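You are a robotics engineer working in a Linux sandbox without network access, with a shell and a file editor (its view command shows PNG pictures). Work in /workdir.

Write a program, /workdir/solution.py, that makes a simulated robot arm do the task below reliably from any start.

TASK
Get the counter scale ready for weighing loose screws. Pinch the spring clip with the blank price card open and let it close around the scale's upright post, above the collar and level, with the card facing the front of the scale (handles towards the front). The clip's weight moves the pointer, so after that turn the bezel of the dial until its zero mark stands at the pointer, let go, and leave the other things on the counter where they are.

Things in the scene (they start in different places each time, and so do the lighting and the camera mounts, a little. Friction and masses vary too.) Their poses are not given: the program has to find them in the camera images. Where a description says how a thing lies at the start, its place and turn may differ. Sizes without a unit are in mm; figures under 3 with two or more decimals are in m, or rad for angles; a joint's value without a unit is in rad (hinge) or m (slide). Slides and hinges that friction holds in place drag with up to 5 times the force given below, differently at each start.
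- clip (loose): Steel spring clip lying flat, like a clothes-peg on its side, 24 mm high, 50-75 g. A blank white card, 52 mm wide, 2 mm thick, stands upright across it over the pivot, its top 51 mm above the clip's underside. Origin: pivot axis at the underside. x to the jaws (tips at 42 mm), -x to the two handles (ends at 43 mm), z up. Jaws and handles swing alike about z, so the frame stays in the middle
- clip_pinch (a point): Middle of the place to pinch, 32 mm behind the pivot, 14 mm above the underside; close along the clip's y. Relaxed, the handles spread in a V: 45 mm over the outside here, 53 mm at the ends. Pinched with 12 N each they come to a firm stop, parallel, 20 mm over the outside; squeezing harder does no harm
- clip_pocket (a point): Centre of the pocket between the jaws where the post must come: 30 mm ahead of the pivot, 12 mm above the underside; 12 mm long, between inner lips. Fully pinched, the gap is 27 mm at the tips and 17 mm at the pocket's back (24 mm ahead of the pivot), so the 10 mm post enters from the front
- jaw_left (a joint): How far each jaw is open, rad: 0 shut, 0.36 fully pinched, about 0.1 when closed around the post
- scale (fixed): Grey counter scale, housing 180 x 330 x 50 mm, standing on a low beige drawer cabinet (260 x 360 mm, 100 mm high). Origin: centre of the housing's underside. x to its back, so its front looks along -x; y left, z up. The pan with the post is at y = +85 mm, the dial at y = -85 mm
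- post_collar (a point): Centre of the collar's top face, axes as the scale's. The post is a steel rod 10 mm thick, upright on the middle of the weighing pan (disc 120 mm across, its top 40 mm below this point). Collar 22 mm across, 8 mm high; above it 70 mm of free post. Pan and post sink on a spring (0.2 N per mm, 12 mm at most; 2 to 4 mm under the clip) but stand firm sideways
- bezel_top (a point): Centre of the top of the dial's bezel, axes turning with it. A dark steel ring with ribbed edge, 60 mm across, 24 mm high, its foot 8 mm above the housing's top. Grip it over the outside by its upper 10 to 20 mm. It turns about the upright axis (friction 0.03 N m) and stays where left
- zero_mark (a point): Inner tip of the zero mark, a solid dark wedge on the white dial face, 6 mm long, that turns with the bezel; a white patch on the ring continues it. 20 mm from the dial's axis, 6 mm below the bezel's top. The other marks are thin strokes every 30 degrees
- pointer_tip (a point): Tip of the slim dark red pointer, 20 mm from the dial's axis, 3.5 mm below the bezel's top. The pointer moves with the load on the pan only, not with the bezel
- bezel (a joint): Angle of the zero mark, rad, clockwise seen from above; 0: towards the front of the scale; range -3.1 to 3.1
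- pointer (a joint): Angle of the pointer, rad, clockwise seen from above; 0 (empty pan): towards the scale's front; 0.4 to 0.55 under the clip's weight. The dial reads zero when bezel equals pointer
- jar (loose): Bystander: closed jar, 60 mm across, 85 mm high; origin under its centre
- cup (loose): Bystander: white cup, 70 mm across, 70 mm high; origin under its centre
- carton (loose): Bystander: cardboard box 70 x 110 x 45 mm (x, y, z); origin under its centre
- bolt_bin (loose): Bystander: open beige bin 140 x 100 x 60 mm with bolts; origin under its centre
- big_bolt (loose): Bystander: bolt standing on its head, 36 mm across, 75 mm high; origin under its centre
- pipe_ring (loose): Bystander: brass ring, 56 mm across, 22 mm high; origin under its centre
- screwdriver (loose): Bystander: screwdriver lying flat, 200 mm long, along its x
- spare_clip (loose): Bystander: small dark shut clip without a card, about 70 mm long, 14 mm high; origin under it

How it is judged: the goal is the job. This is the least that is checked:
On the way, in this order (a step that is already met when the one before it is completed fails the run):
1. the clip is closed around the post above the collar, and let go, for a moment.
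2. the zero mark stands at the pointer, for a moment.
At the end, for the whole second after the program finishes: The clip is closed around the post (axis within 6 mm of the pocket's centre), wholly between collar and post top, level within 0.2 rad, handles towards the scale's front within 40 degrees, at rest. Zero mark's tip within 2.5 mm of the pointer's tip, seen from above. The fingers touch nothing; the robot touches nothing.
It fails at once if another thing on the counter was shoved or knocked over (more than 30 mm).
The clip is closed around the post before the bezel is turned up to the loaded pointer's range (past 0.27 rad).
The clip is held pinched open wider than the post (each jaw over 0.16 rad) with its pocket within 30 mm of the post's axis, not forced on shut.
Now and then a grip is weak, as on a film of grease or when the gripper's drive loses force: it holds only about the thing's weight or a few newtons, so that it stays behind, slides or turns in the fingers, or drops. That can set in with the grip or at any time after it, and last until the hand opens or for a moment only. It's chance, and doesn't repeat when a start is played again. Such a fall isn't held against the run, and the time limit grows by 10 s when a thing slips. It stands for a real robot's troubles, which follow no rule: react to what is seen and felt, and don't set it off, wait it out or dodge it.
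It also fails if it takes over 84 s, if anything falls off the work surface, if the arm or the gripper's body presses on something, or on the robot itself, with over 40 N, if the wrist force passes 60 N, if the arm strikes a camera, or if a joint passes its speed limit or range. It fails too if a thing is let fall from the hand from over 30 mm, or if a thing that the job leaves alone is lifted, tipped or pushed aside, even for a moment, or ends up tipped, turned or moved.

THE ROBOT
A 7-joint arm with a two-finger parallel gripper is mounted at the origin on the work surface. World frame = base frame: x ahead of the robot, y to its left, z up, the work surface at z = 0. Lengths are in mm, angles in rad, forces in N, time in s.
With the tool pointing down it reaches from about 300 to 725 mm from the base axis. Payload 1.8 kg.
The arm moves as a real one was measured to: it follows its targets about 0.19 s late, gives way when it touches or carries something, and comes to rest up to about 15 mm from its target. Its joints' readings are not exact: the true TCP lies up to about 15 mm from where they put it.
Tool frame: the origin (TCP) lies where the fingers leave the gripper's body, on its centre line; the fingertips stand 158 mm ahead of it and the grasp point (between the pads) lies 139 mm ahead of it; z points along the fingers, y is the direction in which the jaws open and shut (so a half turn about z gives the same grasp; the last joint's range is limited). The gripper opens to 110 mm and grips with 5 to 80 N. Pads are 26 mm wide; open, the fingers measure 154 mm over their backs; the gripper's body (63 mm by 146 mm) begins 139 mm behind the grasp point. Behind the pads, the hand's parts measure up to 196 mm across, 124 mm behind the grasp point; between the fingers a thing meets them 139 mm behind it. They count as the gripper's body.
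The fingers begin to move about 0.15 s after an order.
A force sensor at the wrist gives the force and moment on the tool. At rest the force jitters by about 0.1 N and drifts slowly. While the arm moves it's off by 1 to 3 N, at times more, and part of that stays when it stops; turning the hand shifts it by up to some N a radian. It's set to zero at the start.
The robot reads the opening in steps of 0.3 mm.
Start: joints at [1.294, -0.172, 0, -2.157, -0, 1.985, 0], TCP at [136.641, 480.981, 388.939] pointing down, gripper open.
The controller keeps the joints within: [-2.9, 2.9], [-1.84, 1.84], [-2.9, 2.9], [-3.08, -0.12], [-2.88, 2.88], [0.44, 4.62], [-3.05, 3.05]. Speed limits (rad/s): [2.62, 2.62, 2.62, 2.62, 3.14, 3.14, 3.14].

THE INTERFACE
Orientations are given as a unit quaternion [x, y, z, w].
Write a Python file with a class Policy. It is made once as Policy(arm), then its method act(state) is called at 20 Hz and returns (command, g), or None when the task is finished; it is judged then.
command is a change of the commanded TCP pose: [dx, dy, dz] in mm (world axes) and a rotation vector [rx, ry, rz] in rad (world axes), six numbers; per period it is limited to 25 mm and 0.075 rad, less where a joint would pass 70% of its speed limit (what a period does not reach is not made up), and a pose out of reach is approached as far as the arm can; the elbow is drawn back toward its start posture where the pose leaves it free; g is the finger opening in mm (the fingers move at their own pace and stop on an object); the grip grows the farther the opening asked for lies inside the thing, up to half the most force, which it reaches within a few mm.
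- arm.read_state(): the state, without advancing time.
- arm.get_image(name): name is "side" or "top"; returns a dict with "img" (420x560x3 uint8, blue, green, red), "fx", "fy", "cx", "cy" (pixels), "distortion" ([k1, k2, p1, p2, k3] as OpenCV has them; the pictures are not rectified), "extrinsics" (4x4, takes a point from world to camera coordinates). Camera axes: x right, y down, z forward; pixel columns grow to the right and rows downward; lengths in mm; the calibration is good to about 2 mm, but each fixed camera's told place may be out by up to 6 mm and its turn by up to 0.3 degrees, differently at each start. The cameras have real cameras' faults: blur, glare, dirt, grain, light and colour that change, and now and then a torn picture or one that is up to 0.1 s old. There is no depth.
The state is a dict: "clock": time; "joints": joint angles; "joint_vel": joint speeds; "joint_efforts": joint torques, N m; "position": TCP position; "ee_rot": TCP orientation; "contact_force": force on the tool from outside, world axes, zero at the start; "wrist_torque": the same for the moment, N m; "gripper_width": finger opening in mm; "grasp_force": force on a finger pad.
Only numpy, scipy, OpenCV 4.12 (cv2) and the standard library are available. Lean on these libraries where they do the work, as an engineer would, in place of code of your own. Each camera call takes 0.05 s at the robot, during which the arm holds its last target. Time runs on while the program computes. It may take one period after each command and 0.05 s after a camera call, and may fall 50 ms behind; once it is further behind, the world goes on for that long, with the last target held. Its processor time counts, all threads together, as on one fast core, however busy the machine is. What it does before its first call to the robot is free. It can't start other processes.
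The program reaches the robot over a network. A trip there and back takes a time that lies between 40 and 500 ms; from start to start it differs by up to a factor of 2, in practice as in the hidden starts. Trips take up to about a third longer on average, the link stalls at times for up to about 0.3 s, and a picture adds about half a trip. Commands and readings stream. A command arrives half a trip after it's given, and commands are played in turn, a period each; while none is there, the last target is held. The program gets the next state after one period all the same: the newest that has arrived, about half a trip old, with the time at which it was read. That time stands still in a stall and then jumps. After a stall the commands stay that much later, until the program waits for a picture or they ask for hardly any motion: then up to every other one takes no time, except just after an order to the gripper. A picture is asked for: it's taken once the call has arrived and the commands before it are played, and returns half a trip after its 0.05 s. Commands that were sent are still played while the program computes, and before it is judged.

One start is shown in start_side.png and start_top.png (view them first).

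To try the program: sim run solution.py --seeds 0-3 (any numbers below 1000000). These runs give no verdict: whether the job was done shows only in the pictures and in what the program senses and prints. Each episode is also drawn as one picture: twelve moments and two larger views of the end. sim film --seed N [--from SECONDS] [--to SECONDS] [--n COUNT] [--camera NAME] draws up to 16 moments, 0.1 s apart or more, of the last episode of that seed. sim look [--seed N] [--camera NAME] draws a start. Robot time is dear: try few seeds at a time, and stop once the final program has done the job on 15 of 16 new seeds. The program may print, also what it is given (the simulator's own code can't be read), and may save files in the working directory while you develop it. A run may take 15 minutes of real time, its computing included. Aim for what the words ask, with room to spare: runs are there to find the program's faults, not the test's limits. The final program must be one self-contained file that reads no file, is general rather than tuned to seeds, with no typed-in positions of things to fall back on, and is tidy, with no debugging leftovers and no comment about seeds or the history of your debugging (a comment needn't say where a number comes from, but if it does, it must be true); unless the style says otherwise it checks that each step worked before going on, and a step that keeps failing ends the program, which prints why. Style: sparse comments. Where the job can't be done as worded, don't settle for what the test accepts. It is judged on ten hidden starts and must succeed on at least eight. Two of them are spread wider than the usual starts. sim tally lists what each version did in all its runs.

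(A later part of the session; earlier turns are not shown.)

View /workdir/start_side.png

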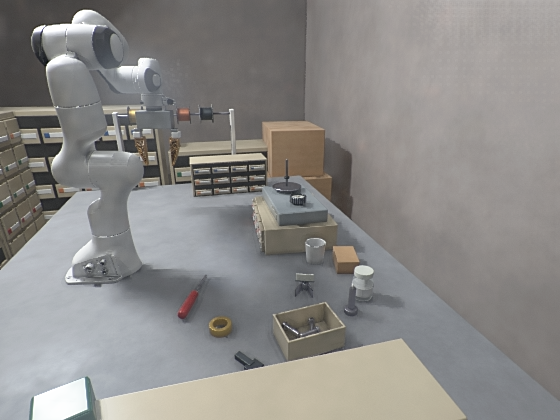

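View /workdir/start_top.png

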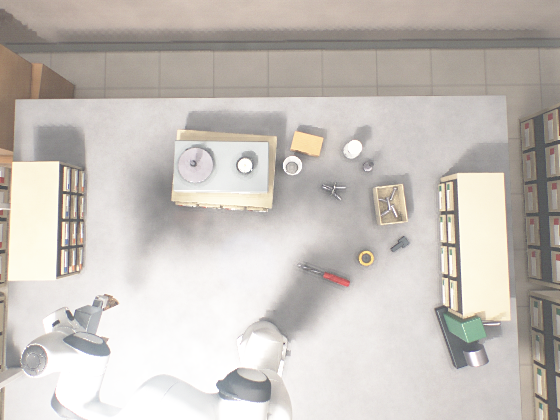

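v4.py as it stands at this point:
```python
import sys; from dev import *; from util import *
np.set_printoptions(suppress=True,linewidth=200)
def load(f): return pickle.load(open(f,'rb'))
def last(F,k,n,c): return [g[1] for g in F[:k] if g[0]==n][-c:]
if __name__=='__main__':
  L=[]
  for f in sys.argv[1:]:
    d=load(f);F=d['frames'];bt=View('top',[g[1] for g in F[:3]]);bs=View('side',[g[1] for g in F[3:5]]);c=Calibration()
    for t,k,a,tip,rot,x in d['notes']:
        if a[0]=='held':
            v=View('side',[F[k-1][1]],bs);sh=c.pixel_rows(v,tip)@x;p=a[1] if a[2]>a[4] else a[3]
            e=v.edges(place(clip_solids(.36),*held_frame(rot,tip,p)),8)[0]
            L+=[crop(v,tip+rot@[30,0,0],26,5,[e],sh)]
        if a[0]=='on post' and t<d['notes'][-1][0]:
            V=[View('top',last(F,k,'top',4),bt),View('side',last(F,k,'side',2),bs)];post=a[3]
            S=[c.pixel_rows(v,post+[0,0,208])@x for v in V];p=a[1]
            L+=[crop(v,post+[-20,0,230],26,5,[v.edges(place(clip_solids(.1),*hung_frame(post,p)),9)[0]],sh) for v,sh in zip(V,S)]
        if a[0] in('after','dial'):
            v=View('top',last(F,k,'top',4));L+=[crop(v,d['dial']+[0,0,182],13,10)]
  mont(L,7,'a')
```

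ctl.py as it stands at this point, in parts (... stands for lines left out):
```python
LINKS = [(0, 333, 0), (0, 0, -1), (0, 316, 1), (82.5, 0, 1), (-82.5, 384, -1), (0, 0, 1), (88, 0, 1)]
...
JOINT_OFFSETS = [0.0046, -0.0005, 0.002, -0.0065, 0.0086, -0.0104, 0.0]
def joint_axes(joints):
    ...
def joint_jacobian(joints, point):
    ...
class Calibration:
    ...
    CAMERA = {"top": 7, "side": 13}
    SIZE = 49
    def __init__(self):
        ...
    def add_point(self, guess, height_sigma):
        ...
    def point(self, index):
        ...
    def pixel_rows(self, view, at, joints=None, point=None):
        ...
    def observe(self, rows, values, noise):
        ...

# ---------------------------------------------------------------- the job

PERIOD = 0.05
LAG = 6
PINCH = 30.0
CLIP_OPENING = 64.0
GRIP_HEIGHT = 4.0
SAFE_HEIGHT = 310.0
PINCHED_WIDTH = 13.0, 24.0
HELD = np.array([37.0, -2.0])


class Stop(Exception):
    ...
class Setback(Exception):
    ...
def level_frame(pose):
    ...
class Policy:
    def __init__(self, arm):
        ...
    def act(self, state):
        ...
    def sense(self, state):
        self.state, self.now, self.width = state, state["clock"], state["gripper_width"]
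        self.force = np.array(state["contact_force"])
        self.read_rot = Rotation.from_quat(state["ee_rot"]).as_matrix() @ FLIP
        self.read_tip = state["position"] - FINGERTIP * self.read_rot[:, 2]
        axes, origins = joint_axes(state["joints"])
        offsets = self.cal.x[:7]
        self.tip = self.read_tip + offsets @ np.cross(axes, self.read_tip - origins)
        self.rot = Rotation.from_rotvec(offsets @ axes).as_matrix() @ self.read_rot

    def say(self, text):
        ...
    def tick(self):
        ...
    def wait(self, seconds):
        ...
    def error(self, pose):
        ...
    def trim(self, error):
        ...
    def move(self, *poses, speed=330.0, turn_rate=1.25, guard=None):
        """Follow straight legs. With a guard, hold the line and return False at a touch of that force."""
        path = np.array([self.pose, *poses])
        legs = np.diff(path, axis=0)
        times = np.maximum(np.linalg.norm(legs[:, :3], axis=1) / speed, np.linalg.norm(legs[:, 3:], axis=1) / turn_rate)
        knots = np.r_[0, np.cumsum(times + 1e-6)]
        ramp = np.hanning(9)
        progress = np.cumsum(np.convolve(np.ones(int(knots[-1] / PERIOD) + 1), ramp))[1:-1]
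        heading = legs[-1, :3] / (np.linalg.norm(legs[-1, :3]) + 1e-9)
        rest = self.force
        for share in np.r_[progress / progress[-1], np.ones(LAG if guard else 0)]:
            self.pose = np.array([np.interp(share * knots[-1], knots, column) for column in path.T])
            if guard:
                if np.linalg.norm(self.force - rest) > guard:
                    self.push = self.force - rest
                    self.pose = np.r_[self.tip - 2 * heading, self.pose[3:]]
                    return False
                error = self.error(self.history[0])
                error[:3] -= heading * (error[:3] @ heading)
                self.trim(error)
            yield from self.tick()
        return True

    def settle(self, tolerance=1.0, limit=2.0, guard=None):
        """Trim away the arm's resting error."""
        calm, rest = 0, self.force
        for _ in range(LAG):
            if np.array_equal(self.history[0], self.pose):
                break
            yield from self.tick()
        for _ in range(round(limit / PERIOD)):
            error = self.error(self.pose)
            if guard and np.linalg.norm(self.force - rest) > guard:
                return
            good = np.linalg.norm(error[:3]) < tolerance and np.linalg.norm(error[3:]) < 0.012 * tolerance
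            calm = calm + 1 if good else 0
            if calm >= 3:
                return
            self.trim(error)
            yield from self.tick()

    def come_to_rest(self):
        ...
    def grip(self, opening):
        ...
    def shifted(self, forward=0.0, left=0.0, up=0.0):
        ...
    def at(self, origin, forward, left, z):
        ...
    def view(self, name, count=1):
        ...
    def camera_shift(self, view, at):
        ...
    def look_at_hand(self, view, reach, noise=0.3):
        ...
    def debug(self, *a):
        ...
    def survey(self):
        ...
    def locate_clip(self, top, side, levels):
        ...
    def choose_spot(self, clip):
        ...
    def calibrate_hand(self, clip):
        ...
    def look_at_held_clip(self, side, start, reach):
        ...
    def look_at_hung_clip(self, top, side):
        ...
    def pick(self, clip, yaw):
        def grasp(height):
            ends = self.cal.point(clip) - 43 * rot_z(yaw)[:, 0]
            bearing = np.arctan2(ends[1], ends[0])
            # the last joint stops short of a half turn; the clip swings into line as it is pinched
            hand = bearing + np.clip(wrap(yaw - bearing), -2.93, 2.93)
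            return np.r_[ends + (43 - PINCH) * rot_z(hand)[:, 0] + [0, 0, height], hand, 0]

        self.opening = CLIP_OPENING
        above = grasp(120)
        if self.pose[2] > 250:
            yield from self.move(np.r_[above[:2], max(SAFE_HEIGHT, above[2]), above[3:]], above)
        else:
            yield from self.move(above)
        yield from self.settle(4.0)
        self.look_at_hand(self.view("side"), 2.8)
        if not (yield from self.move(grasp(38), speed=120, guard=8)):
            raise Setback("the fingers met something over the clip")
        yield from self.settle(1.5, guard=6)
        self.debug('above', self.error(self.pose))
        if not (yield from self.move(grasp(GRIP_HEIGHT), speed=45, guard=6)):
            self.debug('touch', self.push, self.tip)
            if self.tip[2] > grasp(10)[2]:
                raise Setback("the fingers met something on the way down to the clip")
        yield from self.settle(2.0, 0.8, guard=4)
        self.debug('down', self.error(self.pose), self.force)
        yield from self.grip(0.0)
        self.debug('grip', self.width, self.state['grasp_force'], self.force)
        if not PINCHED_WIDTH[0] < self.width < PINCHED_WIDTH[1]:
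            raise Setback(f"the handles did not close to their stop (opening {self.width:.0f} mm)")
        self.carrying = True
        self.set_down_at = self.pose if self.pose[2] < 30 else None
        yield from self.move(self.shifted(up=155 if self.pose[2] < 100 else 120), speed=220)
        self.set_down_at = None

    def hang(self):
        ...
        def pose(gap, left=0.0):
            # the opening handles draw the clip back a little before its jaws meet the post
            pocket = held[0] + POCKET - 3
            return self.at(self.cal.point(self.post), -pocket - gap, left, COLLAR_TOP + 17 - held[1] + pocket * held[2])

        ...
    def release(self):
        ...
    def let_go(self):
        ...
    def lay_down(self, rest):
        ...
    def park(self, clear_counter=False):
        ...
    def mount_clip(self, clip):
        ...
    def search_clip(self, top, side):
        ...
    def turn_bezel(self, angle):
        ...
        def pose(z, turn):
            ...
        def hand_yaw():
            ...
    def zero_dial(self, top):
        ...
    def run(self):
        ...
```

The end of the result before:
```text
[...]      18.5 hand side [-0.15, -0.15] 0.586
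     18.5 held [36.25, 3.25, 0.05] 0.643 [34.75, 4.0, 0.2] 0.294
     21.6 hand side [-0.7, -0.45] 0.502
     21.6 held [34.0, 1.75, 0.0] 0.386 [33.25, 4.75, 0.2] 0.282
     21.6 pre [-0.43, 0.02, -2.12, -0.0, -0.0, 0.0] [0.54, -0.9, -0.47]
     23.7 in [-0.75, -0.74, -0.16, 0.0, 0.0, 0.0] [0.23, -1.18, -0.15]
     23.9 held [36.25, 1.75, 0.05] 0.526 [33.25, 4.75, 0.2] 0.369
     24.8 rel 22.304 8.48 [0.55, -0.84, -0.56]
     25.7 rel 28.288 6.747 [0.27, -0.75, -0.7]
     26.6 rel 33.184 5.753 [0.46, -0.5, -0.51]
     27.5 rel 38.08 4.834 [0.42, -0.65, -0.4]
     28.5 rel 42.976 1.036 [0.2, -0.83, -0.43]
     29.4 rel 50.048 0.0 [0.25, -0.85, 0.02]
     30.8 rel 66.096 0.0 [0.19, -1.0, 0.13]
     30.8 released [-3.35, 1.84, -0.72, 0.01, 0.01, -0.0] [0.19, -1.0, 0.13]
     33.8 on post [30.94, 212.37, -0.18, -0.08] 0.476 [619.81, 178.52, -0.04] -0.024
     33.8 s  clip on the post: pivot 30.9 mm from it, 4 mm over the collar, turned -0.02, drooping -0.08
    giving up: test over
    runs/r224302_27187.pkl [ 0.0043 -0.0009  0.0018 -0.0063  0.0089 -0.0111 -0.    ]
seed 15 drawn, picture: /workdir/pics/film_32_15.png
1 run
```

```bash
cd /workdir; cat > v6.py <<'E'
from v4 import *
d=load(sys.argv[1]);F=d['frames'];L=[]
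ks=[k for t,k,a,*_ in d['notes'] if a[0] in('rel','on post')]
for k in ks: L.append(crop(View('side',[F[k-1][1]]),d['post']+[-25,0,230],20,11))
mont(L,4,'a')
E
python3 v6.py runs/r224302*
```

View /workdir/pics/a.png

```text
Traceback (most recent call last):
  File "/workdir/v6.py", line 4, in <module>
    for k in ks: L.append(crop(View('side',[F[k-1][1]]),d['post']+[-25,0,230],20,11))
                                                        ~~~~~~~~~^~~~~~~~~~~~
TypeError: unsupported operand type(s) for +: 'int' and 'list'
```

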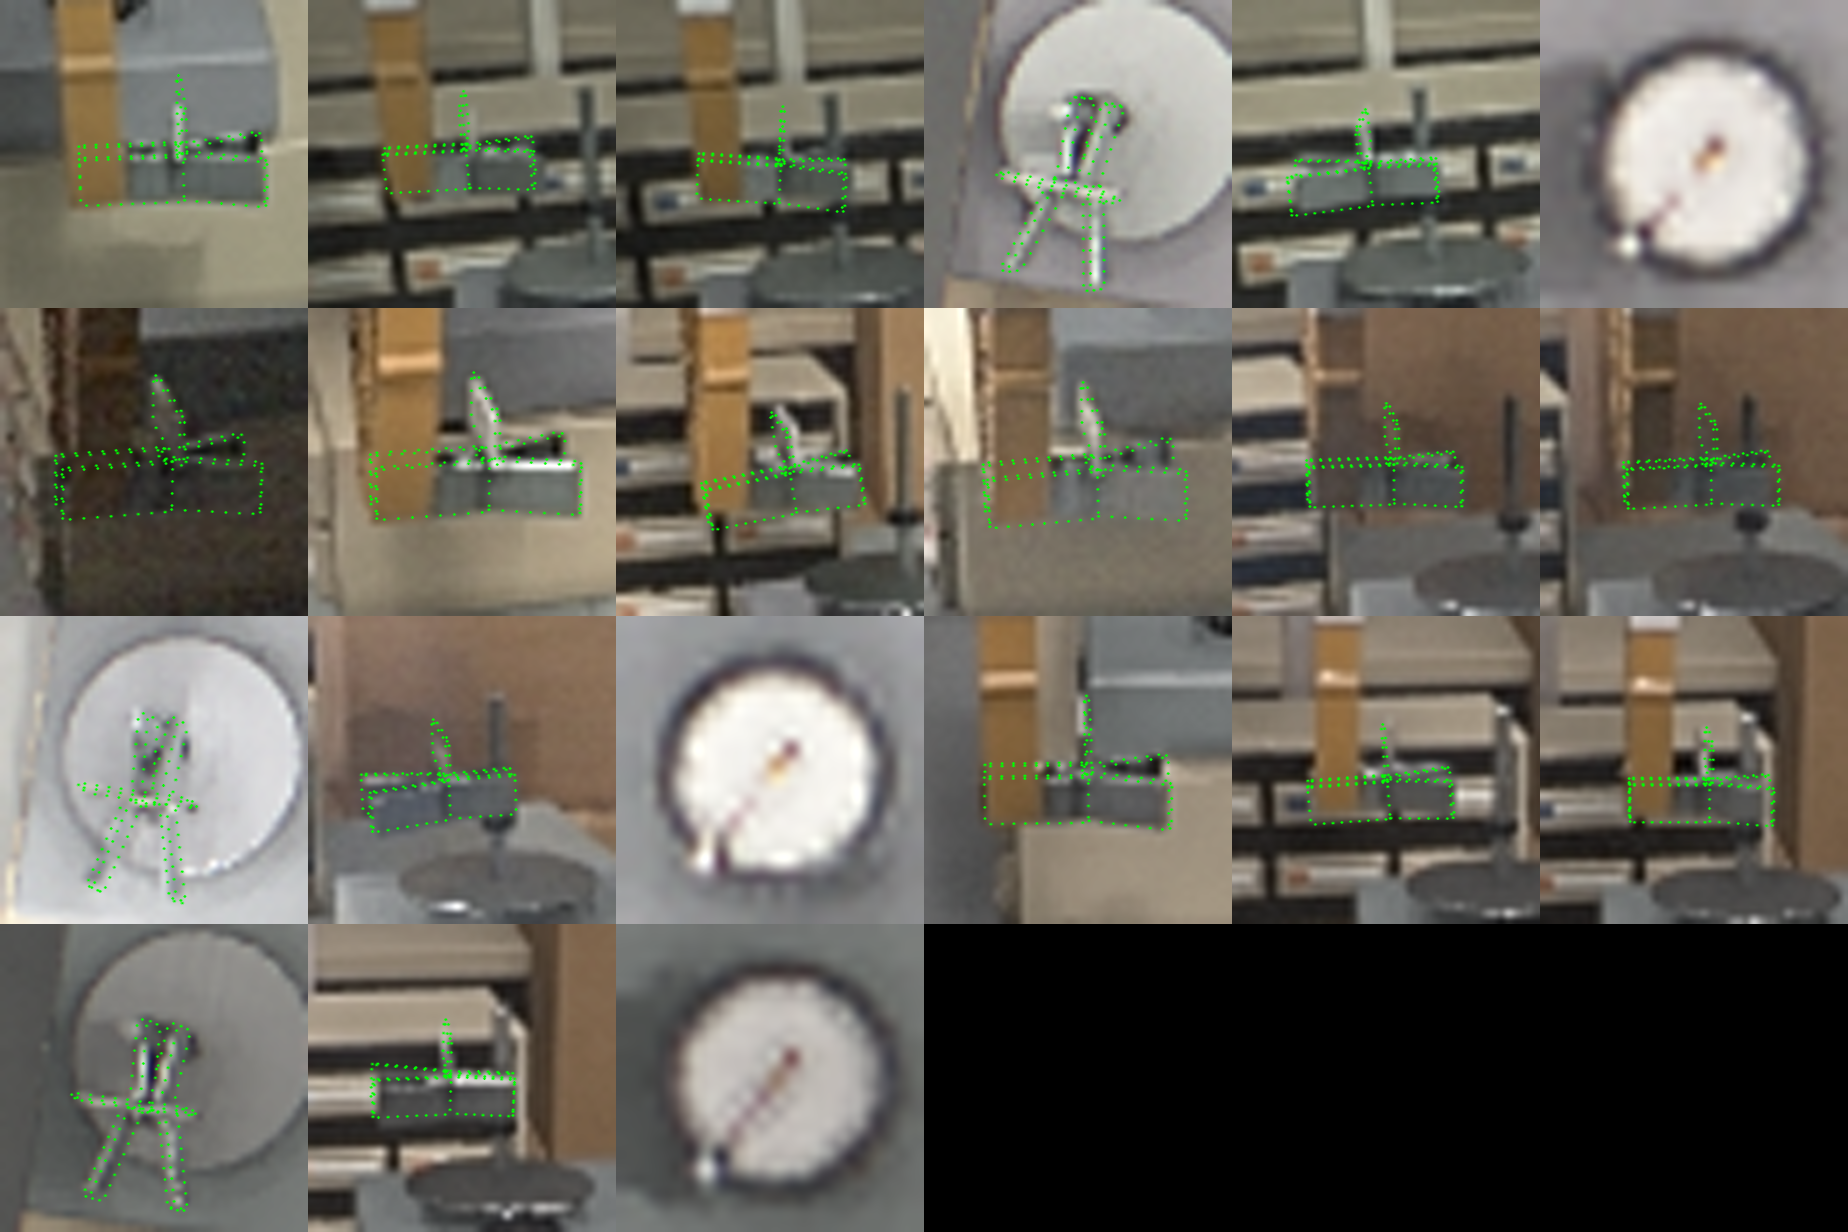

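```bash
cd /workdir; sed -i "s/d\['post'\]+/d['dial']+rot_z(d['yaw'])@[0,170,0]+/" v6.py; python3 v6.py runs/r224302*
```

View /workdir/pics/a.png

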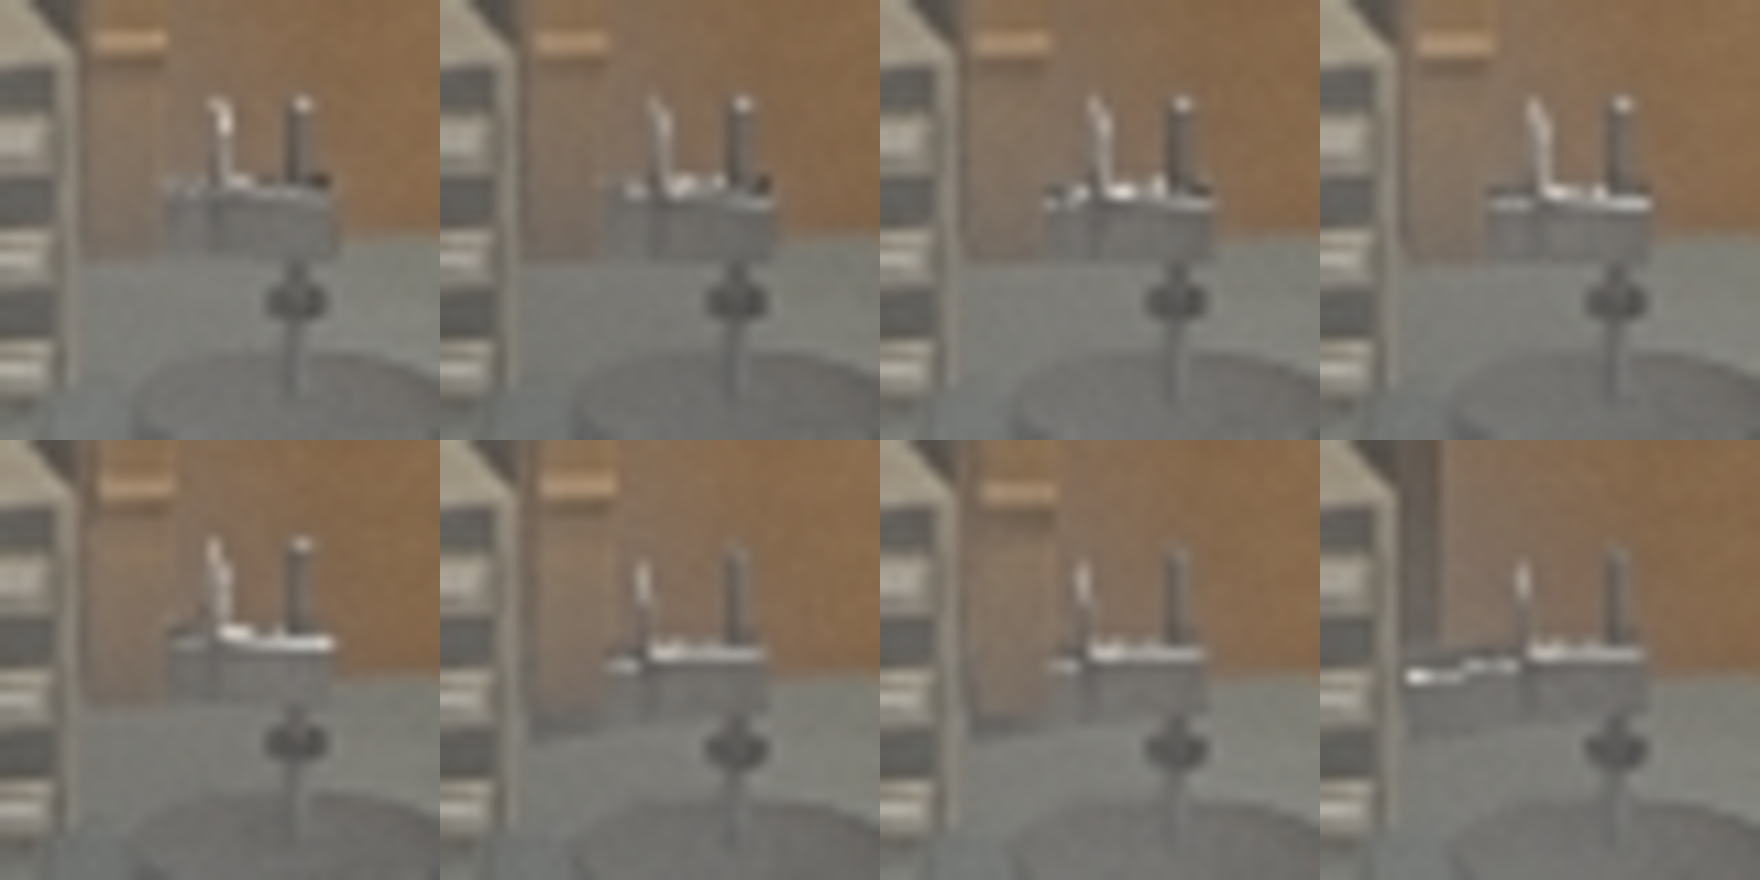

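```bash
cd /workdir; python3 - <<'E'
s=open('ctl.py').read()
s=s.replace('''            # the opening handles draw the clip back a little before its jaws meet the post
            pocket = held[0] + POCKET - 3
''','''            pocket = held[0] + POCKET - 1
''')
s=s.replace('''        self.tip = self.read_tip + offsets @ np.cross(axes, self.read_tip - origins)
''','''        levers = np.cross(axes, self.read_tip - origins)
        self.tip = self.read_tip + offsets @ levers
        self.speed = np.linalg.norm(state["joint_vel"] @ levers)
''')
s=s.replace('''            self.trim(error)
            yield from self.tick()

    def come''','''            self.trim(error * np.clip(1.3 - self.speed / 15, 0, 1))
            yield from self.tick()

    def come''')
s=s.replace("if not (yield from self.move(grasp(GRIP_HEIGHT), speed=45, guard=6)):","if (yield from self.move(grasp(GRIP_HEIGHT + 3), speed=45, guard=6)):\n            self.pose = grasp(GRIP_HEIGHT)\n            yield from self.settle(1.8, 1.2, guard=4)\n        else:")
s=s.replace("        yield from self.settle(2.0, 0.8, guard=4)\n","").replace("GRIP_HEIGHT = 4.0","GRIP_HEIGHT = 4.5")
s=s.replace("+ 17 - held[1] + pocket * held[2])","+ 17 - held[1] + POCKET * held[2])")
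open('ctl.py','w').write(s)
E
cat vis.py ctl.py devtail.py > dev.py; mv runs/* old; sim run dev.py --seeds 0-7 > o.txt; grep -v -e ' hand ' -e drawn -e printed -e ' s  ' o.txt | cut -c1-150; grep -e ' hand ' o.txt | awk '{printf "%s%s %s | ", $4,$5,$6} NR%6==0{print ""}'
```

```text
seed 0: ran (46.93 s, 2.62 s of it while the program computed)
  peaks (forces smoothed over 0.04 s; joint_speed as a share of its limit): {'wrist_N': 5.44, 'joint_speed': 0.4}
      1.1 clip [555.72, -164.14, 0.0] 4.978 1.495 0.82
     12.3 above [-0.55, -0.05, 0.45, -0.0, 0.0, 0.0]
     14.9 down [0.57, -0.44, -0.49, -0.0, 0.0, 0.0] [0.11, -4.53, -0.16]
     15.5 grip 16.32 39.994 [-0.08, -4.23, 0.3]
     18.9 held [39.25, 0.25, 0.05] 0.625 [31.75, 4.0, 0.2] 0.416
     23.6 held [37.75, 1.75, 0.0] 0.224 [37.75, 1.0, 0.2] 0.174
     23.6 pre [-0.88, -3.02, -0.21, -0.01, 0.0, 0.0] [1.87, -2.16, -0.44]
     26.9 in [-1.42, -0.98, 0.02, 0.0, -0.0, -0.0] [1.7, -2.31, -0.63]
     27.4 held [38.5, -0.5, 0.1] 0.238 [36.25, 1.75, 0.2] 0.175
     29.5 released [-1.99, -0.25, -0.1, 0.01, -0.0, -0.01] [1.81, -2.02, -0.03]
     32.9 on post [32.6, 211.74, -0.09, 0.06] 0.451 [491.27, 308.32, 0.1] 0.032
     32.9 dial 0.506 [0.51, 10.33] [-0.07, 11.32]
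     38.4 bezel [-0.5, 0.26, -0.48, 0.0, -0.0, -0.0] [2.16, -1.89, 0.33]
     39.0 bezel grip 56.576 40.0 [-1.15, 1.43, -0.07, 0.0, -0.0, 0.0] [1.2, -2.46, 1.0]
     41.0 turned 0.569 56.576 [-1.1, 1.33, -0.09, -0.0, -0.0, -0.0] [1.91, -3.18, 0.19]
     44.6 after 0.508 12.796 [0.501]
     45.2 on post [32.53, 211.64, -0.09, 0.05] 0.453 [491.36, 308.33, 0.07] 0.027
    runs/r224421_29090.pkl [ 0.0037  0.0002  0.0013 -0.0063  0.0087 -0.0106  0.    ]
seed 1: ran (59.11 s, 3.01 s of it while the program computed)
  peaks (forces smoothed over 0.04 s; joint_speed as a share of its limit): {'wrist_N': 6.9, 'joint_speed': 0.51}
      1.0 clip [433.03, -211.3, 0.0] 0.584 1.401 0.814
     13.8 above [-0.93, -0.03, 0.55, -0.0, 0.0, 0.0]
     16.3 down [0.46, -0.21, -0.42, 0.0, -0.0, -0.0] [-0.97, 0.06, 0.21]
     16.9 grip 16.592 39.849 [-1.33, -0.27, 0.51]
     19.7 held [37.75, -0.5, 0.05] 0.568 [35.5, 4.0, 0.2] 0.404
     24.0 held [34.75, -1.25, 0.1] 0.288 [34.75, 0.25, 0.2] 0.218
     24.0 pre [0.44, 0.61, 0.38, 0.0, -0.0, -0.0] [-1.44, 0.07, -0.67]
     27.1 in [-0.82, -0.65, 0.23, -0.0, 0.0, -0.0] [-1.77, 0.05, -0.42]
     27.3 held [35.5, -2.0, 0.1] 0.317 [34.75, 0.25, 0.2] 0.242
     29.1 released [-2.04, -1.25, -0.85, -0.0, 0.0, -0.0] [-1.54, 0.08, -0.12]
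     31.9 on post [31.84, 217.2, 0.15, 0.01] 0.409 [444.61, 321.16, -0.06] 0.021
     31.9 dial 0.477 [0.48, 14.89] [-0.68, 2.96]
     37.8 bezel [0.33, 0.23, -0.69, 0.0, -0.0, 0.0] [-0.75, -0.09, 0.43]
     38.4 bezel grip 56.848 39.998 [-2.64, 0.62, -1.22, -0.0, 0.0, 0.0] [-0.56, -1.21, 1.56]
     41.1 turned 1.156 56.848 [-3.07, 2.17, -1.21, -0.0, 0.0, 0.0] [-5.95, -1.34, 5.29]
     44.9 after 0.548 12.188 [0.477]
     51.1 bezel [-1.56, -0.44, 1.68, 0.0, -0.0, -0.0] [-1.57, 0.09, 0.4]
     51.7 bezel grip 57.12 39.998 [-0.64, 1.62, 0.85, -0.0, 0.0, 0.0] [-1.37, -1.19, 0.31]
     53.0 turned -0.031 57.12 [-0.64, 1.64, 0.85, 0.0, 0.0, 0.01] [-1.1, -1.14, 0.12]
     56.6 after 0.511 9.556 [0.45, 0.52]
     57.1 on post [32.01, 217.0, 0.16, 0.01] 0.422 [444.66, 321.21, -0.08] 0.028
    runs/r224440_29088.pkl [ 0.0043 -0.001   0.0019 -0.0065  0.0087 -0.011  -0.    ]
seed 2: ran (47.93 s, 2.52 s of it while the program computed)
  peaks (forces smoothed over 0.04 s; joint_speed as a share of its limit): {'wrist_N': 3.33, 'joint_speed': 0.5}
      1.0 clip [426.96, -145.88, 0.0] 0.843 1.491 0.797
     13.4 above [-0.57, 0.23, 0.05, -0.0, 0.0, 0.0]
     15.9 down [1.14, -0.5, 0.38, 0.0, 0.0, 0.0] [-0.19, 0.11, 0.34]
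     16.5 grip 16.32 39.998 [-0.3, -0.09, 0.45]
     19.9 held [38.5, -2.0, 0.05] 0.669 [32.5, 4.0, 0.2] 0.4
     24.5 held [40.0, -0.5, 0.0] 0.571 [35.5, -0.5, 0.2] 0.438
     24.5 pre [-0.03, -0.15, 0.11, 0.0, 0.0, 0.01] [-0.39, -0.49, -0.41]
     27.6 in [-0.64, -0.49, 0.28, -0.0, -0.0, -0.0] [-1.05, -0.63, -0.59]
     27.9 held [37.0, -3.5, 0.05] 0.534 [35.5, -1.25, 0.2] 0.428
     29.8 released [-2.0, -0.2, -0.75, 0.0, 0.0, 0.0] [-0.98, -0.39, 0.12]
     32.8 on post [33.73, 217.79, -0.11, 0.01] 0.58 [638.44, 290.65, 0.35] 0.069
     32.8 dial 0.475 [0.63, 1.74] [-0.54, 11.28]
     38.8 bezel [2.25, 1.31, -1.61, 0.0, 0.0, -0.01] [-0.53, -0.24, -0.01]
     39.5 bezel grip 57.12 39.997 [1.92, 1.61, 0.47, 0.0, 0.0, -0.01] [-1.25, -0.79, 1.46]
     41.9 turned 1.008 57.12 [1.38, -1.17, 0.42, 0.01, 0.0, -0.01] [-1.67, 2.46, -0.46]
     45.8 after 0.524 12.564 [0.471]
     46.2 on post [33.64, 218.08, -0.11, 0.01] 0.576 [638.58, 290.72, 0.36] 0.07
    runs/r224419_29089.pkl [ 0.0051 -0.0002  0.0028 -0.0058  0.0089 -0.0101  0.    ]
seed 3: ran (49.04 s, 2.7 s of it while the program computed)
  peaks (forces smoothed over 0.04 s; joint_speed as a share of its limit): {'wrist_N': 3.49, 'joint_speed': 0.55}
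      0.8 clip [594.5, -374.24, 0.0] 4.021 1.25 0.638
     14.5 above [-0.7, 0.16, -0.14, 0.0, 0.0, -0.0]
     17.1 down [0.92, -0.51, -0.73, 0.0, 0.0, -0.0] [-0.65, -0.36, 0.05]
     17.7 grip 16.592 39.884 [-0.67, -0.45, -0.14]
     21.7 held [35.5, 1.0, 0.1] 0.543 [34.75, 2.5, 0.2] 0.414
     26.4 held [35.5, -0.5, 0.1] 0.237 [33.25, -0.5, 0.2] 0.239
     26.4 pre [-0.95, 1.11, 0.11, 0.01, 0.0, 0.0] [0.39, -0.75, -0.96]
     28.6 in [-0.16, -0.81, -0.0, 0.0, -0.0, -0.0] [0.02, -0.7, -1.09]
     28.8 held [34.75, -0.5, 0.1] 0.307 [32.5, -0.5, 0.2] 0.222
     30.7 released [-0.05, -1.18, -1.01, 0.0, -0.0, -0.0] [0.24, -0.7, -0.18]
     33.5 on post [30.52, 209.14, -0.02, -0.03] 0.403 [555.79, 353.07, 0.1] 0.005
     33.5 dial 0.531 [0.53, 8.55] [-0.52, 6.51]
     40.3 bezel [0.74, 0.57, 0.93, 0.0, 0.0, -0.01] [-0.13, -0.27, 0.13]
     40.8 bezel grip 57.12 39.995 [-1.27, 0.66, 0.63, 0.0, 0.0, -0.0] [-0.89, -0.58, 0.87]
     43.0 turned 1.05 57.12 [-1.23, 0.26, 0.62, 0.0, 0.0, -0.01] [-0.39, -0.45, -0.34]
     46.7 after 0.553 10.696 [0.526]
     47.2 on post [30.05, 209.6, -0.03, -0.05] 0.412 [555.72, 353.01, 0.1] -0.004
    runs/r224420_29094.pkl [ 0.0045  0.0004  0.0018 -0.0068  0.0086 -0.0108  0.    ]
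seed 4: ran (49.27 s, 2.5 s of it while the program computed)
  peaks (forces smoothed over 0.04 s; joint_speed as a share of its limit): {'wrist_N': 6.81, 'joint_speed': 0.55}
      1.2 clip [587.98, -158.54, 0.0] 0.934 1.388 0.76
     13.6 above [-0.76, 0.21, 0.75, -0.0, -0.0, 0.0]
     16.1 down [0.68, -0.24, 0.43, 0.0, 0.0, -0.0] [-0.41, 0.25, 0.08]
     16.8 grip 16.592 39.999 [-0.49, 0.33, 0.32]
     20.1 held [36.25, -2.0, 0.0] 0.624 [33.25, 1.75, 0.2] 0.39
     24.5 held [34.0, -1.25, 0.05] 0.247 [33.25, -0.5, 0.2] 0.169
     24.5 pre [-1.54, -0.38, 1.17, 0.0, 0.0, 0.01] [0.24, 1.67, -0.92]
     28.0 in [-1.37, -0.17, 0.96, 0.0, -0.0, 0.0] [0.13, 1.71, -0.69]
     28.3 held [36.25, -2.75, 0.05] 0.22 [33.25, -0.5, 0.2] 0.179
     30.1 released [-1.5, -1.2, -0.01, 0.0, -0.0, -0.0] [0.33, 1.33, -0.14]
     33.0 on post [30.39, 217.2, -0.13, -0.01] 0.372 [540.92, 367.14, 0.32] 0.04
     33.0 dial 0.534 [0.54, 9.33] [-0.54, 9.19]
     39.8 bezel [1.98, 0.63, 1.73, -0.0, 0.0, -0.0] [-0.17, 1.17, -0.26]
     40.5 bezel grip 57.12 39.997 [-1.26, 2.01, 1.18, -0.0, 0.0, 0.0] [-1.74, -1.02, 1.11]
     43.1 turned 1.07 57.12 [-1.25, 1.39, 1.19, -0.0, 0.0, -0.0] [1.14, 1.5, -0.07]
     46.9 after 0.595 6.41 [0.531]
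     47.5 on post [30.48, 210.89, -0.15, 0.0] 0.332 [540.85, 367.04, 0.31] 0.021
    runs/r224492_2036.pkl [ 0.0041  0.0002  0.0017 -0.0077  0.0084 -0.0106 -0.    ]
seed 5: ran (48.91 s, 2.15 s of it while the program computed)
  peaks (forces smoothed over 0.04 s; joint_speed as a share of its limit): {'wrist_N': 8.47, 'joint_speed': 0.45}
      1.2 clip [503.05, -318.79, 0.0] 5.91 1.574 0.897
     13.9 above [-0.82, -0.02, 0.1, -0.0, 0.0, -0.0]
     16.7 down [-0.04, -0.75, 0.85, -0.0, 0.0, -0.0] [1.34, -0.77, 0.19]
     17.4 grip 16.592 39.996 [0.99, -0.63, 0.21]
     20.2 held [35.5, 1.0, 0.0] 0.556 [35.5, 4.0, 0.2] 0.364
     25.1 held [35.5, -0.5, 0.1] 0.315 [33.25, 2.5, 0.2] 0.224
     25.1 pre [-0.01, -1.04, -0.15, -0.0, -0.0, 0.0] [1.25, -0.74, -0.75]
     27.9 in [-0.16, -0.92, 0.31, 0.0, -0.0, 0.01] [1.05, -0.39, -0.71]
     28.2 held [33.25, 1.75, 0.05] 0.242 [32.5, 2.5, 0.2] 0.142
     30.0 released [-1.57, 0.34, -0.6, 0.0, 0.0, -0.0] [0.98, -0.69, 0.04]
     33.1 on post [30.72, 206.76, -0.08, 0.0] 0.435 [556.38, 211.73, 0.17] 0.042
     33.1 dial 0.558 [0.57, 10.4] [-0.53, 15.79]
     39.1 bezel [3.56, -1.18, -0.59, -0.01, 0.0, 0.0] [0.62, -0.56, 0.56]
     39.8 bezel grip 57.12 40.197 [1.12, 1.72, 4.06, -0.0, 0.0, 0.0] [-2.65, -1.16, 2.72]
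     42.5 turned 1.082 57.12 [1.07, -0.46, 4.05, -0.0, 0.0, -0.0] [0.97, -0.26, -0.76]
     46.5 after 0.607 12.542 [0.555]
     47.1 on post [30.73, 207.15, -0.07, -0.0] 0.433 [556.38, 211.73, 0.17] 0.051
    runs/r224493_2039.pkl [ 0.0041 -0.0001  0.0016 -0.0065  0.0088 -0.0106 -0.    ]
seed 6: ran (51.3 s, 2.27 s of it while the program computed)
  peaks (forces smoothed over 0.04 s; joint_speed as a share of its limit): {'wrist_N': 5.55, 'joint_speed': 0.5}
      0.9 clip [508.71, -326.95, 0.0] 3.955 1.193 0.598
     14.5 above [-0.56, 0.14, 0.1, 0.0, 0.0, 0.0]
     17.3 down [0.71, -0.43, -0.9, 0.0, 0.0, 0.0] [-1.85, -1.81, 0.01]
     18.1 grip 16.32 39.997 [-1.88, -1.84, 0.24]
     22.6 held [40.0, -1.25, 0.05] 0.606 [35.5, 1.0, 0.2] 0.377
     26.9 held [40.0, -2.0, 0.0] 0.266 [37.0, 0.25, 0.2] 0.129
     26.9 pre [-0.71, -0.2, -0.11, 0.0, 0.0, -0.0] [0.83, -1.39, -0.62]
     29.7 in [0.44, -0.52, 0.03, 0.0, -0.0, -0.0] [0.54, -1.38, -0.58]
     30.0 held [37.75, -2.75, 0.0] 0.293 [39.25, 0.25, 0.2] 0.146
     31.8 released [-1.99, 0.47, -1.1, 0.0, 0.0, -0.0] [0.69, -1.51, -0.09]
     34.9 on post [30.15, 211.25, -0.04, 0.01] 0.336 [517.11, 352.6, 0.04] 0.013
     34.9 dial 0.441 [0.44, 10.04] [-0.98, 12.85]
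     41.3 bezel [0.95, -0.06, 1.29, -0.0, -0.0, -0.0] [0.54, -0.57, -0.06]
     41.9 bezel grip 56.576 39.994 [-0.52, 1.97, 1.66, 0.0, 0.0, -0.01] [-1.0, -1.28, 2.05]
     44.9 turned 1.417 56.576 [-0.55, 2.05, 1.66, 0.0, 0.0, -0.01] [-2.3, -2.99, 1.7]
     49.0 after 0.453 14.428 [0.438]
     49.5 on post [31.28, 216.18, -0.01, 0.04] 0.289 [517.11, 352.6, 0.04] 0.04
    runs/r224497_2044.pkl [ 0.0045  0.      0.0017 -0.0071  0.0087 -0.011  -0.    ]
seed 7: ran (52.5 s, 2.72 s of it while the program computed)
  peaks (forces smoothed over 0.04 s; joint_speed as a share of its limit): {'wrist_N': 3.86, 'joint_speed': 0.59}
      1.1 clip [551.44, -331.45, 0.0] 2.981 1.336 0.805
     15.9 above [-1.34, 1.06, 0.64, 0.0, 0.0, -0.0]
     18.5 down [-0.99, 0.63, 1.2, -0.0, 0.0, -0.0] [-1.38, 0.25, 0.23]
     19.1 grip 16.592 39.996 [-1.42, 0.18, 0.46]
     24.0 held [37.0, 0.25, 0.05] 0.784 [33.25, 4.0, 0.2] 0.462
     28.5 held [34.0, 0.25, 0.0] 0.288 [34.75, 0.25, 0.2] 0.185
     28.5 pre [1.25, 0.62, 0.11, 0.0, -0.0, -0.0] [-0.35, -1.07, -0.5]
     31.9 in [-0.78, -0.39, 0.14, -0.0, 0.0, -0.0] [-0.24, -0.96, -0.78]
     32.1 held [36.25, 1.75, 0.05] 0.176 [34.0, 1.75, 0.2] 0.156
     33.9 released [-1.44, 0.13, -0.91, 0.0, 0.0, -0.01] [-0.29, -1.1, 0.13]
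     36.7 on post [30.22, 212.74, -0.01, -0.01] 0.331 [485.44, 339.84, 0.4] 0.031
     36.7 dial 0.513 [0.51, 8.74] [-0.73, 10.97]
     43.3 bezel [2.03, 0.68, 1.51, -0.0, 0.0, 0.0] [-0.24, -0.77, 0.24]
     44.0 bezel grip 56.848 39.999 [-1.57, 0.38, 0.86, -0.0, 0.0, 0.0] [-1.27, -1.85, 0.72]
     46.7 turned 1.239 56.848 [-1.68, 0.73, 0.83, -0.0, 0.0, -0.01] [-3.8, -2.87, 1.78]
     50.3 after 0.539 12.351 [0.507]
     50.7 on post [30.29, 212.21, -0.02, -0.01] 0.336 [485.39, 339.77, 0.4] 0.029
    runs/r224517_3720.pkl [ 0.0047 -0.0006  0.0021 -0.0073  0.0087 -0.0113 -0.    ]
8 run
[1.0,-1.55] 0.792 | [-0.15,-0.15] 0.708 | [0.15,0.55] 0.924 | [0.55,1.0] 0.542 | [-0.55,0.0] 0.833 | [0.15,0.0] 0.833 | 
[-0.15,0.8] 0.646 | [-0.15,-0.3] 0.423 | [-0.55,-0.15] 0.8 | [-0.4,-0.55] 0.912 | [-0.55,0.55] 0.87 | [0.0,0.3] 0.68 | 
[-0.15,-0.7] 0.754 | [0.0,0.3] 0.585 | [-0.4,-0.4] 0.453 | [0.0,0.0] 0.519 | [-0.3,-0.3] 0.462 | [0.15,-1.7] 0.646 | 
[-0.4,0.15] 0.569 | [0.55,-0.4] 0.726 | [0.55,0.7] 0.608 | [-0.3,-0.15] 0.761 | [0.4,0.7] 1.044 | [-0.15,-0.45] 0.54 | 
[-0.25,0.4] 0.588 | [0.85,-0.7] 0.653 | [-0.55,0.3] 0.81 | [0.0,-0.15] 0.756 | [0.15,0.15] 0.811 | [-0.3,0.0] 0.776 | 
[-0.15,-0.3] 0.644 | [-0.15,1.4] 0.638 | [0.15,0.0] 0.598 | [1.25,0.4] 0.679 | [-0.3,-0.15] 0.677 | [-0.7,0.7] 0.935 | 
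[0.4,0.4] 0.545 | [0.0,0.15] 0.688 | [0.4,1.1] 0.55 | [-0.3,-0.15] 0.527 | [0.3,-0.25] 0.429 | [1.0,0.0] 0.803 | 
[-0.15,0.0] 0.822 | [0.15,0.3] 0.825 | [0.15,0.45] 0.699 | [0.0,0.0] 0.711 | [0.15,-0.15] 0.785 | [-0.15,-0.3] 0.69 | 
[0.0,0.0] 0.664 | [0.15,-0.15] 0.654 | [-0.55,0.15] 0.895 | [-0.4,-0.3] 0.721 | [-0.7,0.0] 0.723 | [-0.3,0.0] 0.862 | 
[0.0,-0.3] 0.936 | [-0.3,-0.15] 0.718 | [0.0,0.0] 0.587 | [1.1,1.1] 0.676 | [-0.55,0.0] 0.838 | [-0.15,0.0] 0.723 | 
[0.0,0.15] 0.856 | [-0.15,-0.3] 0.787 | [-0.4,0.15] 0.766 | [-0.55,0.3] 0.753 | [0.15,-0.15] 0.59 |
```

```bash
cd /workdir; cat > v7.py <<'E'
from v4 import *
import glob
L=[];OUT=[]
for f in sorted(glob.glob('old/*')+glob.glob('runs/*')):
    d=load(f);F=d['frames'];N={}
    for t,k,a,*_ in d['notes']: N.setdefault(a[0],(k,a))
    if 'after' not in N: continue
    V=[View('top',x) for x in (last(F,3,'top',3),last(F,N['dial'][0],'top',4),last(F,N['after'][0],'top',4))]
    OUT.append((f,V,d['dial'],d['yaw'],N['turned'][1][1]))
    for v in V:
        u,w=np.round(v.project(d['dial']+[0,0,182])).astype(int);L.append(cv2.resize(v.image[w-11:w+12,u-11:u+12].astype(np.uint8),None,fx=9,fy=9,interpolation=0))
    D=[Dial(v,d['dial'],d['yaw']) for v in V];z=[x.zero_mark(m,.8) for x,m in zip(D,(-.6,-.6,.5))]
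    print(f[-17:],np.round(z,2).tolist(),'disc %.3f'%(z[2][0]-z[1][0]-OUT[-1][-1]),np.round([D[1].pointer(.2,.8),D[2].pointer(.2,.8)],2).tolist())
mont(L,9,'a');pickle.dump(OUT,open('dials.pkl','wb'))
E
python3 v7.py
```

View /workdir/pics/a.png

```text
r223527_11872.pkl [[-0.9, 17.73], [-0.9, 17.29], [0.57, 16.95]] disc 0.034 [[0.55, 10.11], [0.55, 9.86]]
r223695_13712.pkl [[-0.04, 10.98], [-0.04, 8.68], [0.53, 13.82]] disc 0.031 [[0.55, 3.68], [0.54, 4.68]]
r223731_15775.pkl [[-0.56, 9.87], [-0.56, 9.79], [0.51, 17.62]] disc -0.001 [[0.53, 9.69], [0.51, 11.72]]
r224017_21475.pkl [[-0.88, 13.15], [-0.88, 11.04], [0.51, 13.2]] disc 0.032 [[0.49, 15.49], [0.47, 13.01]]
r224109_23408.pkl [[-0.43, 10.86], [-0.43, 11.56], [0.48, 11.94]] disc 0.002 [[0.48, 11.84], [0.5, 14.09]]
r224114_23407.pkl [[-0.86, 13.63], [-0.85, 14.39], [0.54, 11.95]] disc 0.020 [[0.53, 10.35], [0.52, 11.91]]
r224419_29089.pkl [[-0.54, 11.31], [-0.54, 11.28], [0.52, 12.56]] disc 0.053 [[0.62, 1.74], [0.71, 1.41]]
r224420_29094.pkl [[-0.52, 6.84], [-0.52, 6.51], [0.55, 10.7]] disc 0.027 [[0.53, 8.55], [0.5, 10.72]]
r224421_29090.pkl [[-0.07, 11.55], [-0.07, 11.32], [0.51, 12.8]] disc 0.007 [[0.51, 10.33], [0.52, 12.19]]
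r224440_29088.pkl [[-0.64, 9.88], [-0.68, 2.96], [0.55, 12.19]] disc 0.071 [[0.48, 14.89], [0.48, 12.05]]
/r224492_2036.pkl [[-0.55, 9.21], [-0.54, 9.19], [0.59, 6.41]] disc 0.063 [[0.54, 9.33], [0.56, 10.68]]
/r224493_2039.pkl [[-0.53, 15.58], [-0.53, 15.79], [0.61, 12.54]] disc 0.051 [[0.57, 10.4], [0.58, 9.63]]
/r224497_2044.pkl [[-0.99, 16.53], [-0.98, 12.85], [0.45, 14.43]] disc 0.015 [[0.44, 10.04], [0.46, 9.91]]
/r224517_3720.pkl [[-0.73, 10.15], [-0.73, 10.97], [0.54, 12.35]] disc 0.032 [[0.51, 8.74], [0.52, 10.05]]
```

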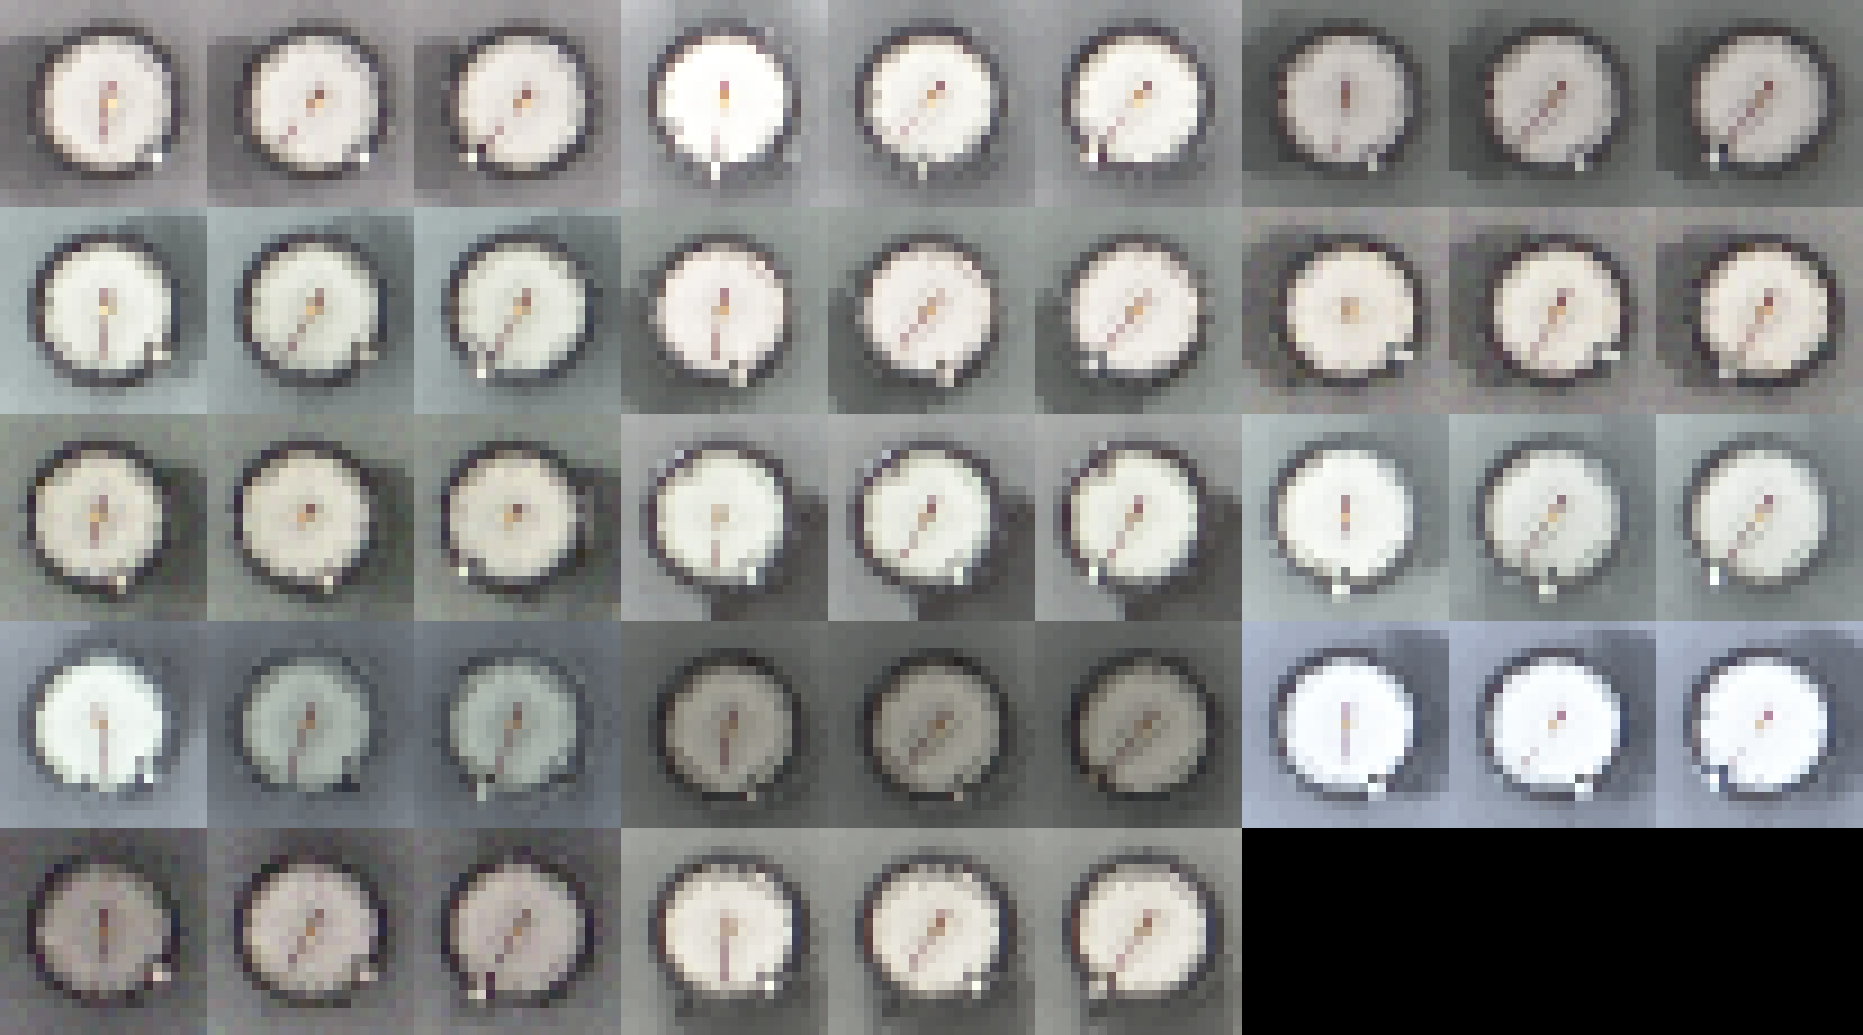

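```bash
cd /workdir; cat > t12.py <<'E'
from v4 import *
O=load('dials.pkl')
DD=[[Dial(v,c,y) for v in V] for f,V,c,y,T in O]
E0=[]
for d in starts():
    top=View('top',d['top']);post,dial,sc=find_scale(top);E0.append(Dial(top,dial,np.arctan2(dial[0]-post[0],post[1]-dial[1])))
def ptr(D,lo,hi,p):
    dx,dy,w,soft,taper=p;N=D.needle-[dx,dy];r=np.linalg.norm(D.needle,axis=1);use=(r>5)&(r<20);A=np.arange(lo,hi,.005);al,ac=D._polar(N[use],A)
    m=ndtr((w-taper*al/20-ac)/soft)*ndtr((al+6)/1)
    return D._estimate(A,-m,np.c_[np.ones(use.sum()),N[use],r[use]**2,r[use]**8],D.grey[use],4)
def f(p): return np.mean([ptr(D[1],.3,.7,p)[1] for D in DD])+np.mean([ptr(D,-.01,.011,p)[1] for D in E0])
p,s=climb(f,[0,0,1,.7,0],[.4,.4,.3,.2,.3]);print('pointer',p.round(2),s)
print(np.round([ptr(D[1],.3,.7,p) for D in DD],2).T);print(np.round([ptr(D,-.15,.15,p) for D in E0],2).T)
def mark(D,lo,hi,p):
    dx,dy,w,soft,r0,r1,k,ww=p;R=D.ring-[dx,dy];Fa=D.face-[dx,dy];radius=np.linalg.norm(D.ring,axis=1);use=(radius>18)&(radius<31);A=np.arange(lo,hi,.01)
    al,ac=D._polar(R[use],A);patch=ndtr((w-ac)/soft)*ndtr((al-r0)/soft)*ndtr((r1-al)/soft)
    al,ac=D._polar(Fa[use],A);wedge=ndtr((ww*(al-20)-ac)/soft)*ndtr((al-20)/soft)*ndtr((25-al)/soft)
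    edge=np.maximum(radius,np.linalg.norm(D.face,axis=1))[use]
    rings=np.c_[np.ones(use.sum()),ndtr((FACE_RADIUS-edge)/2),ndtr((FACE_RADIUS-edge)/.8),ndtr((radius[use]-30)/1.5)]
    return D._estimate(A,patch-k*wedge,np.hstack([rings,rings*D.ring[use,:1]/30,rings*D.ring[use,1:]/30]),D.grey[use],2)
def g(p): return np.mean([mark(D[0],-1.2,.2,p)[1]+mark(D[2],.3,.8,p)[1] for D in DD])
def disc(p):
    x=np.array([mark(D[2],.3,.8,p)[0]-mark(D[0],-1.2,.2,p)[0]-o[4] for D,o in zip(DD,O)]);print(np.round(p,2),'%.1f'%g(p),x.mean().round(3),x.std().round(3),x.round(2))
p0=[0,0,2.5,1.2,25,30.5,.5,.4];disc(p0)
q,s=climb(g,p0,[.4,.4,.4,.3,.5,.5,.2,.15]);disc(q)
for dx in (.5,1):disc(np.r_[dx,0,q[2:]])
print(np.polyfit([o[4] for o in O],[mark(D[2],.3,.8,p0)[0]-mark(D[0],-1.2,.2,p0)[0]-o[4] for D,o in zip(DD,O)],1))
E
python3 t12.py
```

```text
pointer [2.03 0.32 1.27 0.68 0.85] 28.231452308696568
[[ 0.46  0.53  0.48  0.4   0.44  0.45  0.53  0.44  0.44  0.4   0.47  0.49  0.37  0.46]
 [ 9.12 13.79 12.5  16.26  9.31 12.91  0.8  12.66 12.73 13.8   8.47  8.39 11.03 10.53]]
[[ 0.04  0.01 -0.02  0.06 -0.02 -0.   -0.05 -0.01  0.    0.01  0.01  0.   -0.03  0.    0.03 -0.06 -0.02 -0.   -0.01  0.02]
 [23.72 20.71 14.55  7.98 15.89 27.09 16.15 17.    8.39 25.97 22.26  7.96 19.62 14.56 25.67 38.13  1.25 24.31 33.78 19.03]]
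[ 0.   0.   2.5  1.2 25.  30.5  0.5  0.4] 24.7 0.031 0.019 [0.03 0.03 0.   0.03 0.01 0.03 0.06 0.03 0.01 0.03 0.07 0.05 0.03 0.03]
[ 0.74  0.44  1.55  1.77 24.31 30.38  0.96  0.4 ] 28.1 0.001 0.017 [-0.01  0.03 -0.02 -0.01 -0.   -0.02  0.02  0.01 -0.02 -0.01  0.03  0.02 -0.01 -0.  ]
[ 0.5   0.    1.55  1.77 24.31 30.38  0.96  0.4 ] 27.6 0.012 0.016 [ 0.01  0.03  0.   -0.    0.   -0.01  0.03  0.02 -0.01  0.    0.04  0.02  0.01  0.01]
[ 1.    0.    1.55  1.77 24.31 30.38  0.96  0.4 ] 27.6 -0.005 0.017 [-0.02  0.02 -0.02 -0.02 -0.01 -0.02  0.02  0.   -0.02 -0.02  0.03  0.01 -0.02 -0.  ]
[0.01236357 0.01799823]
```

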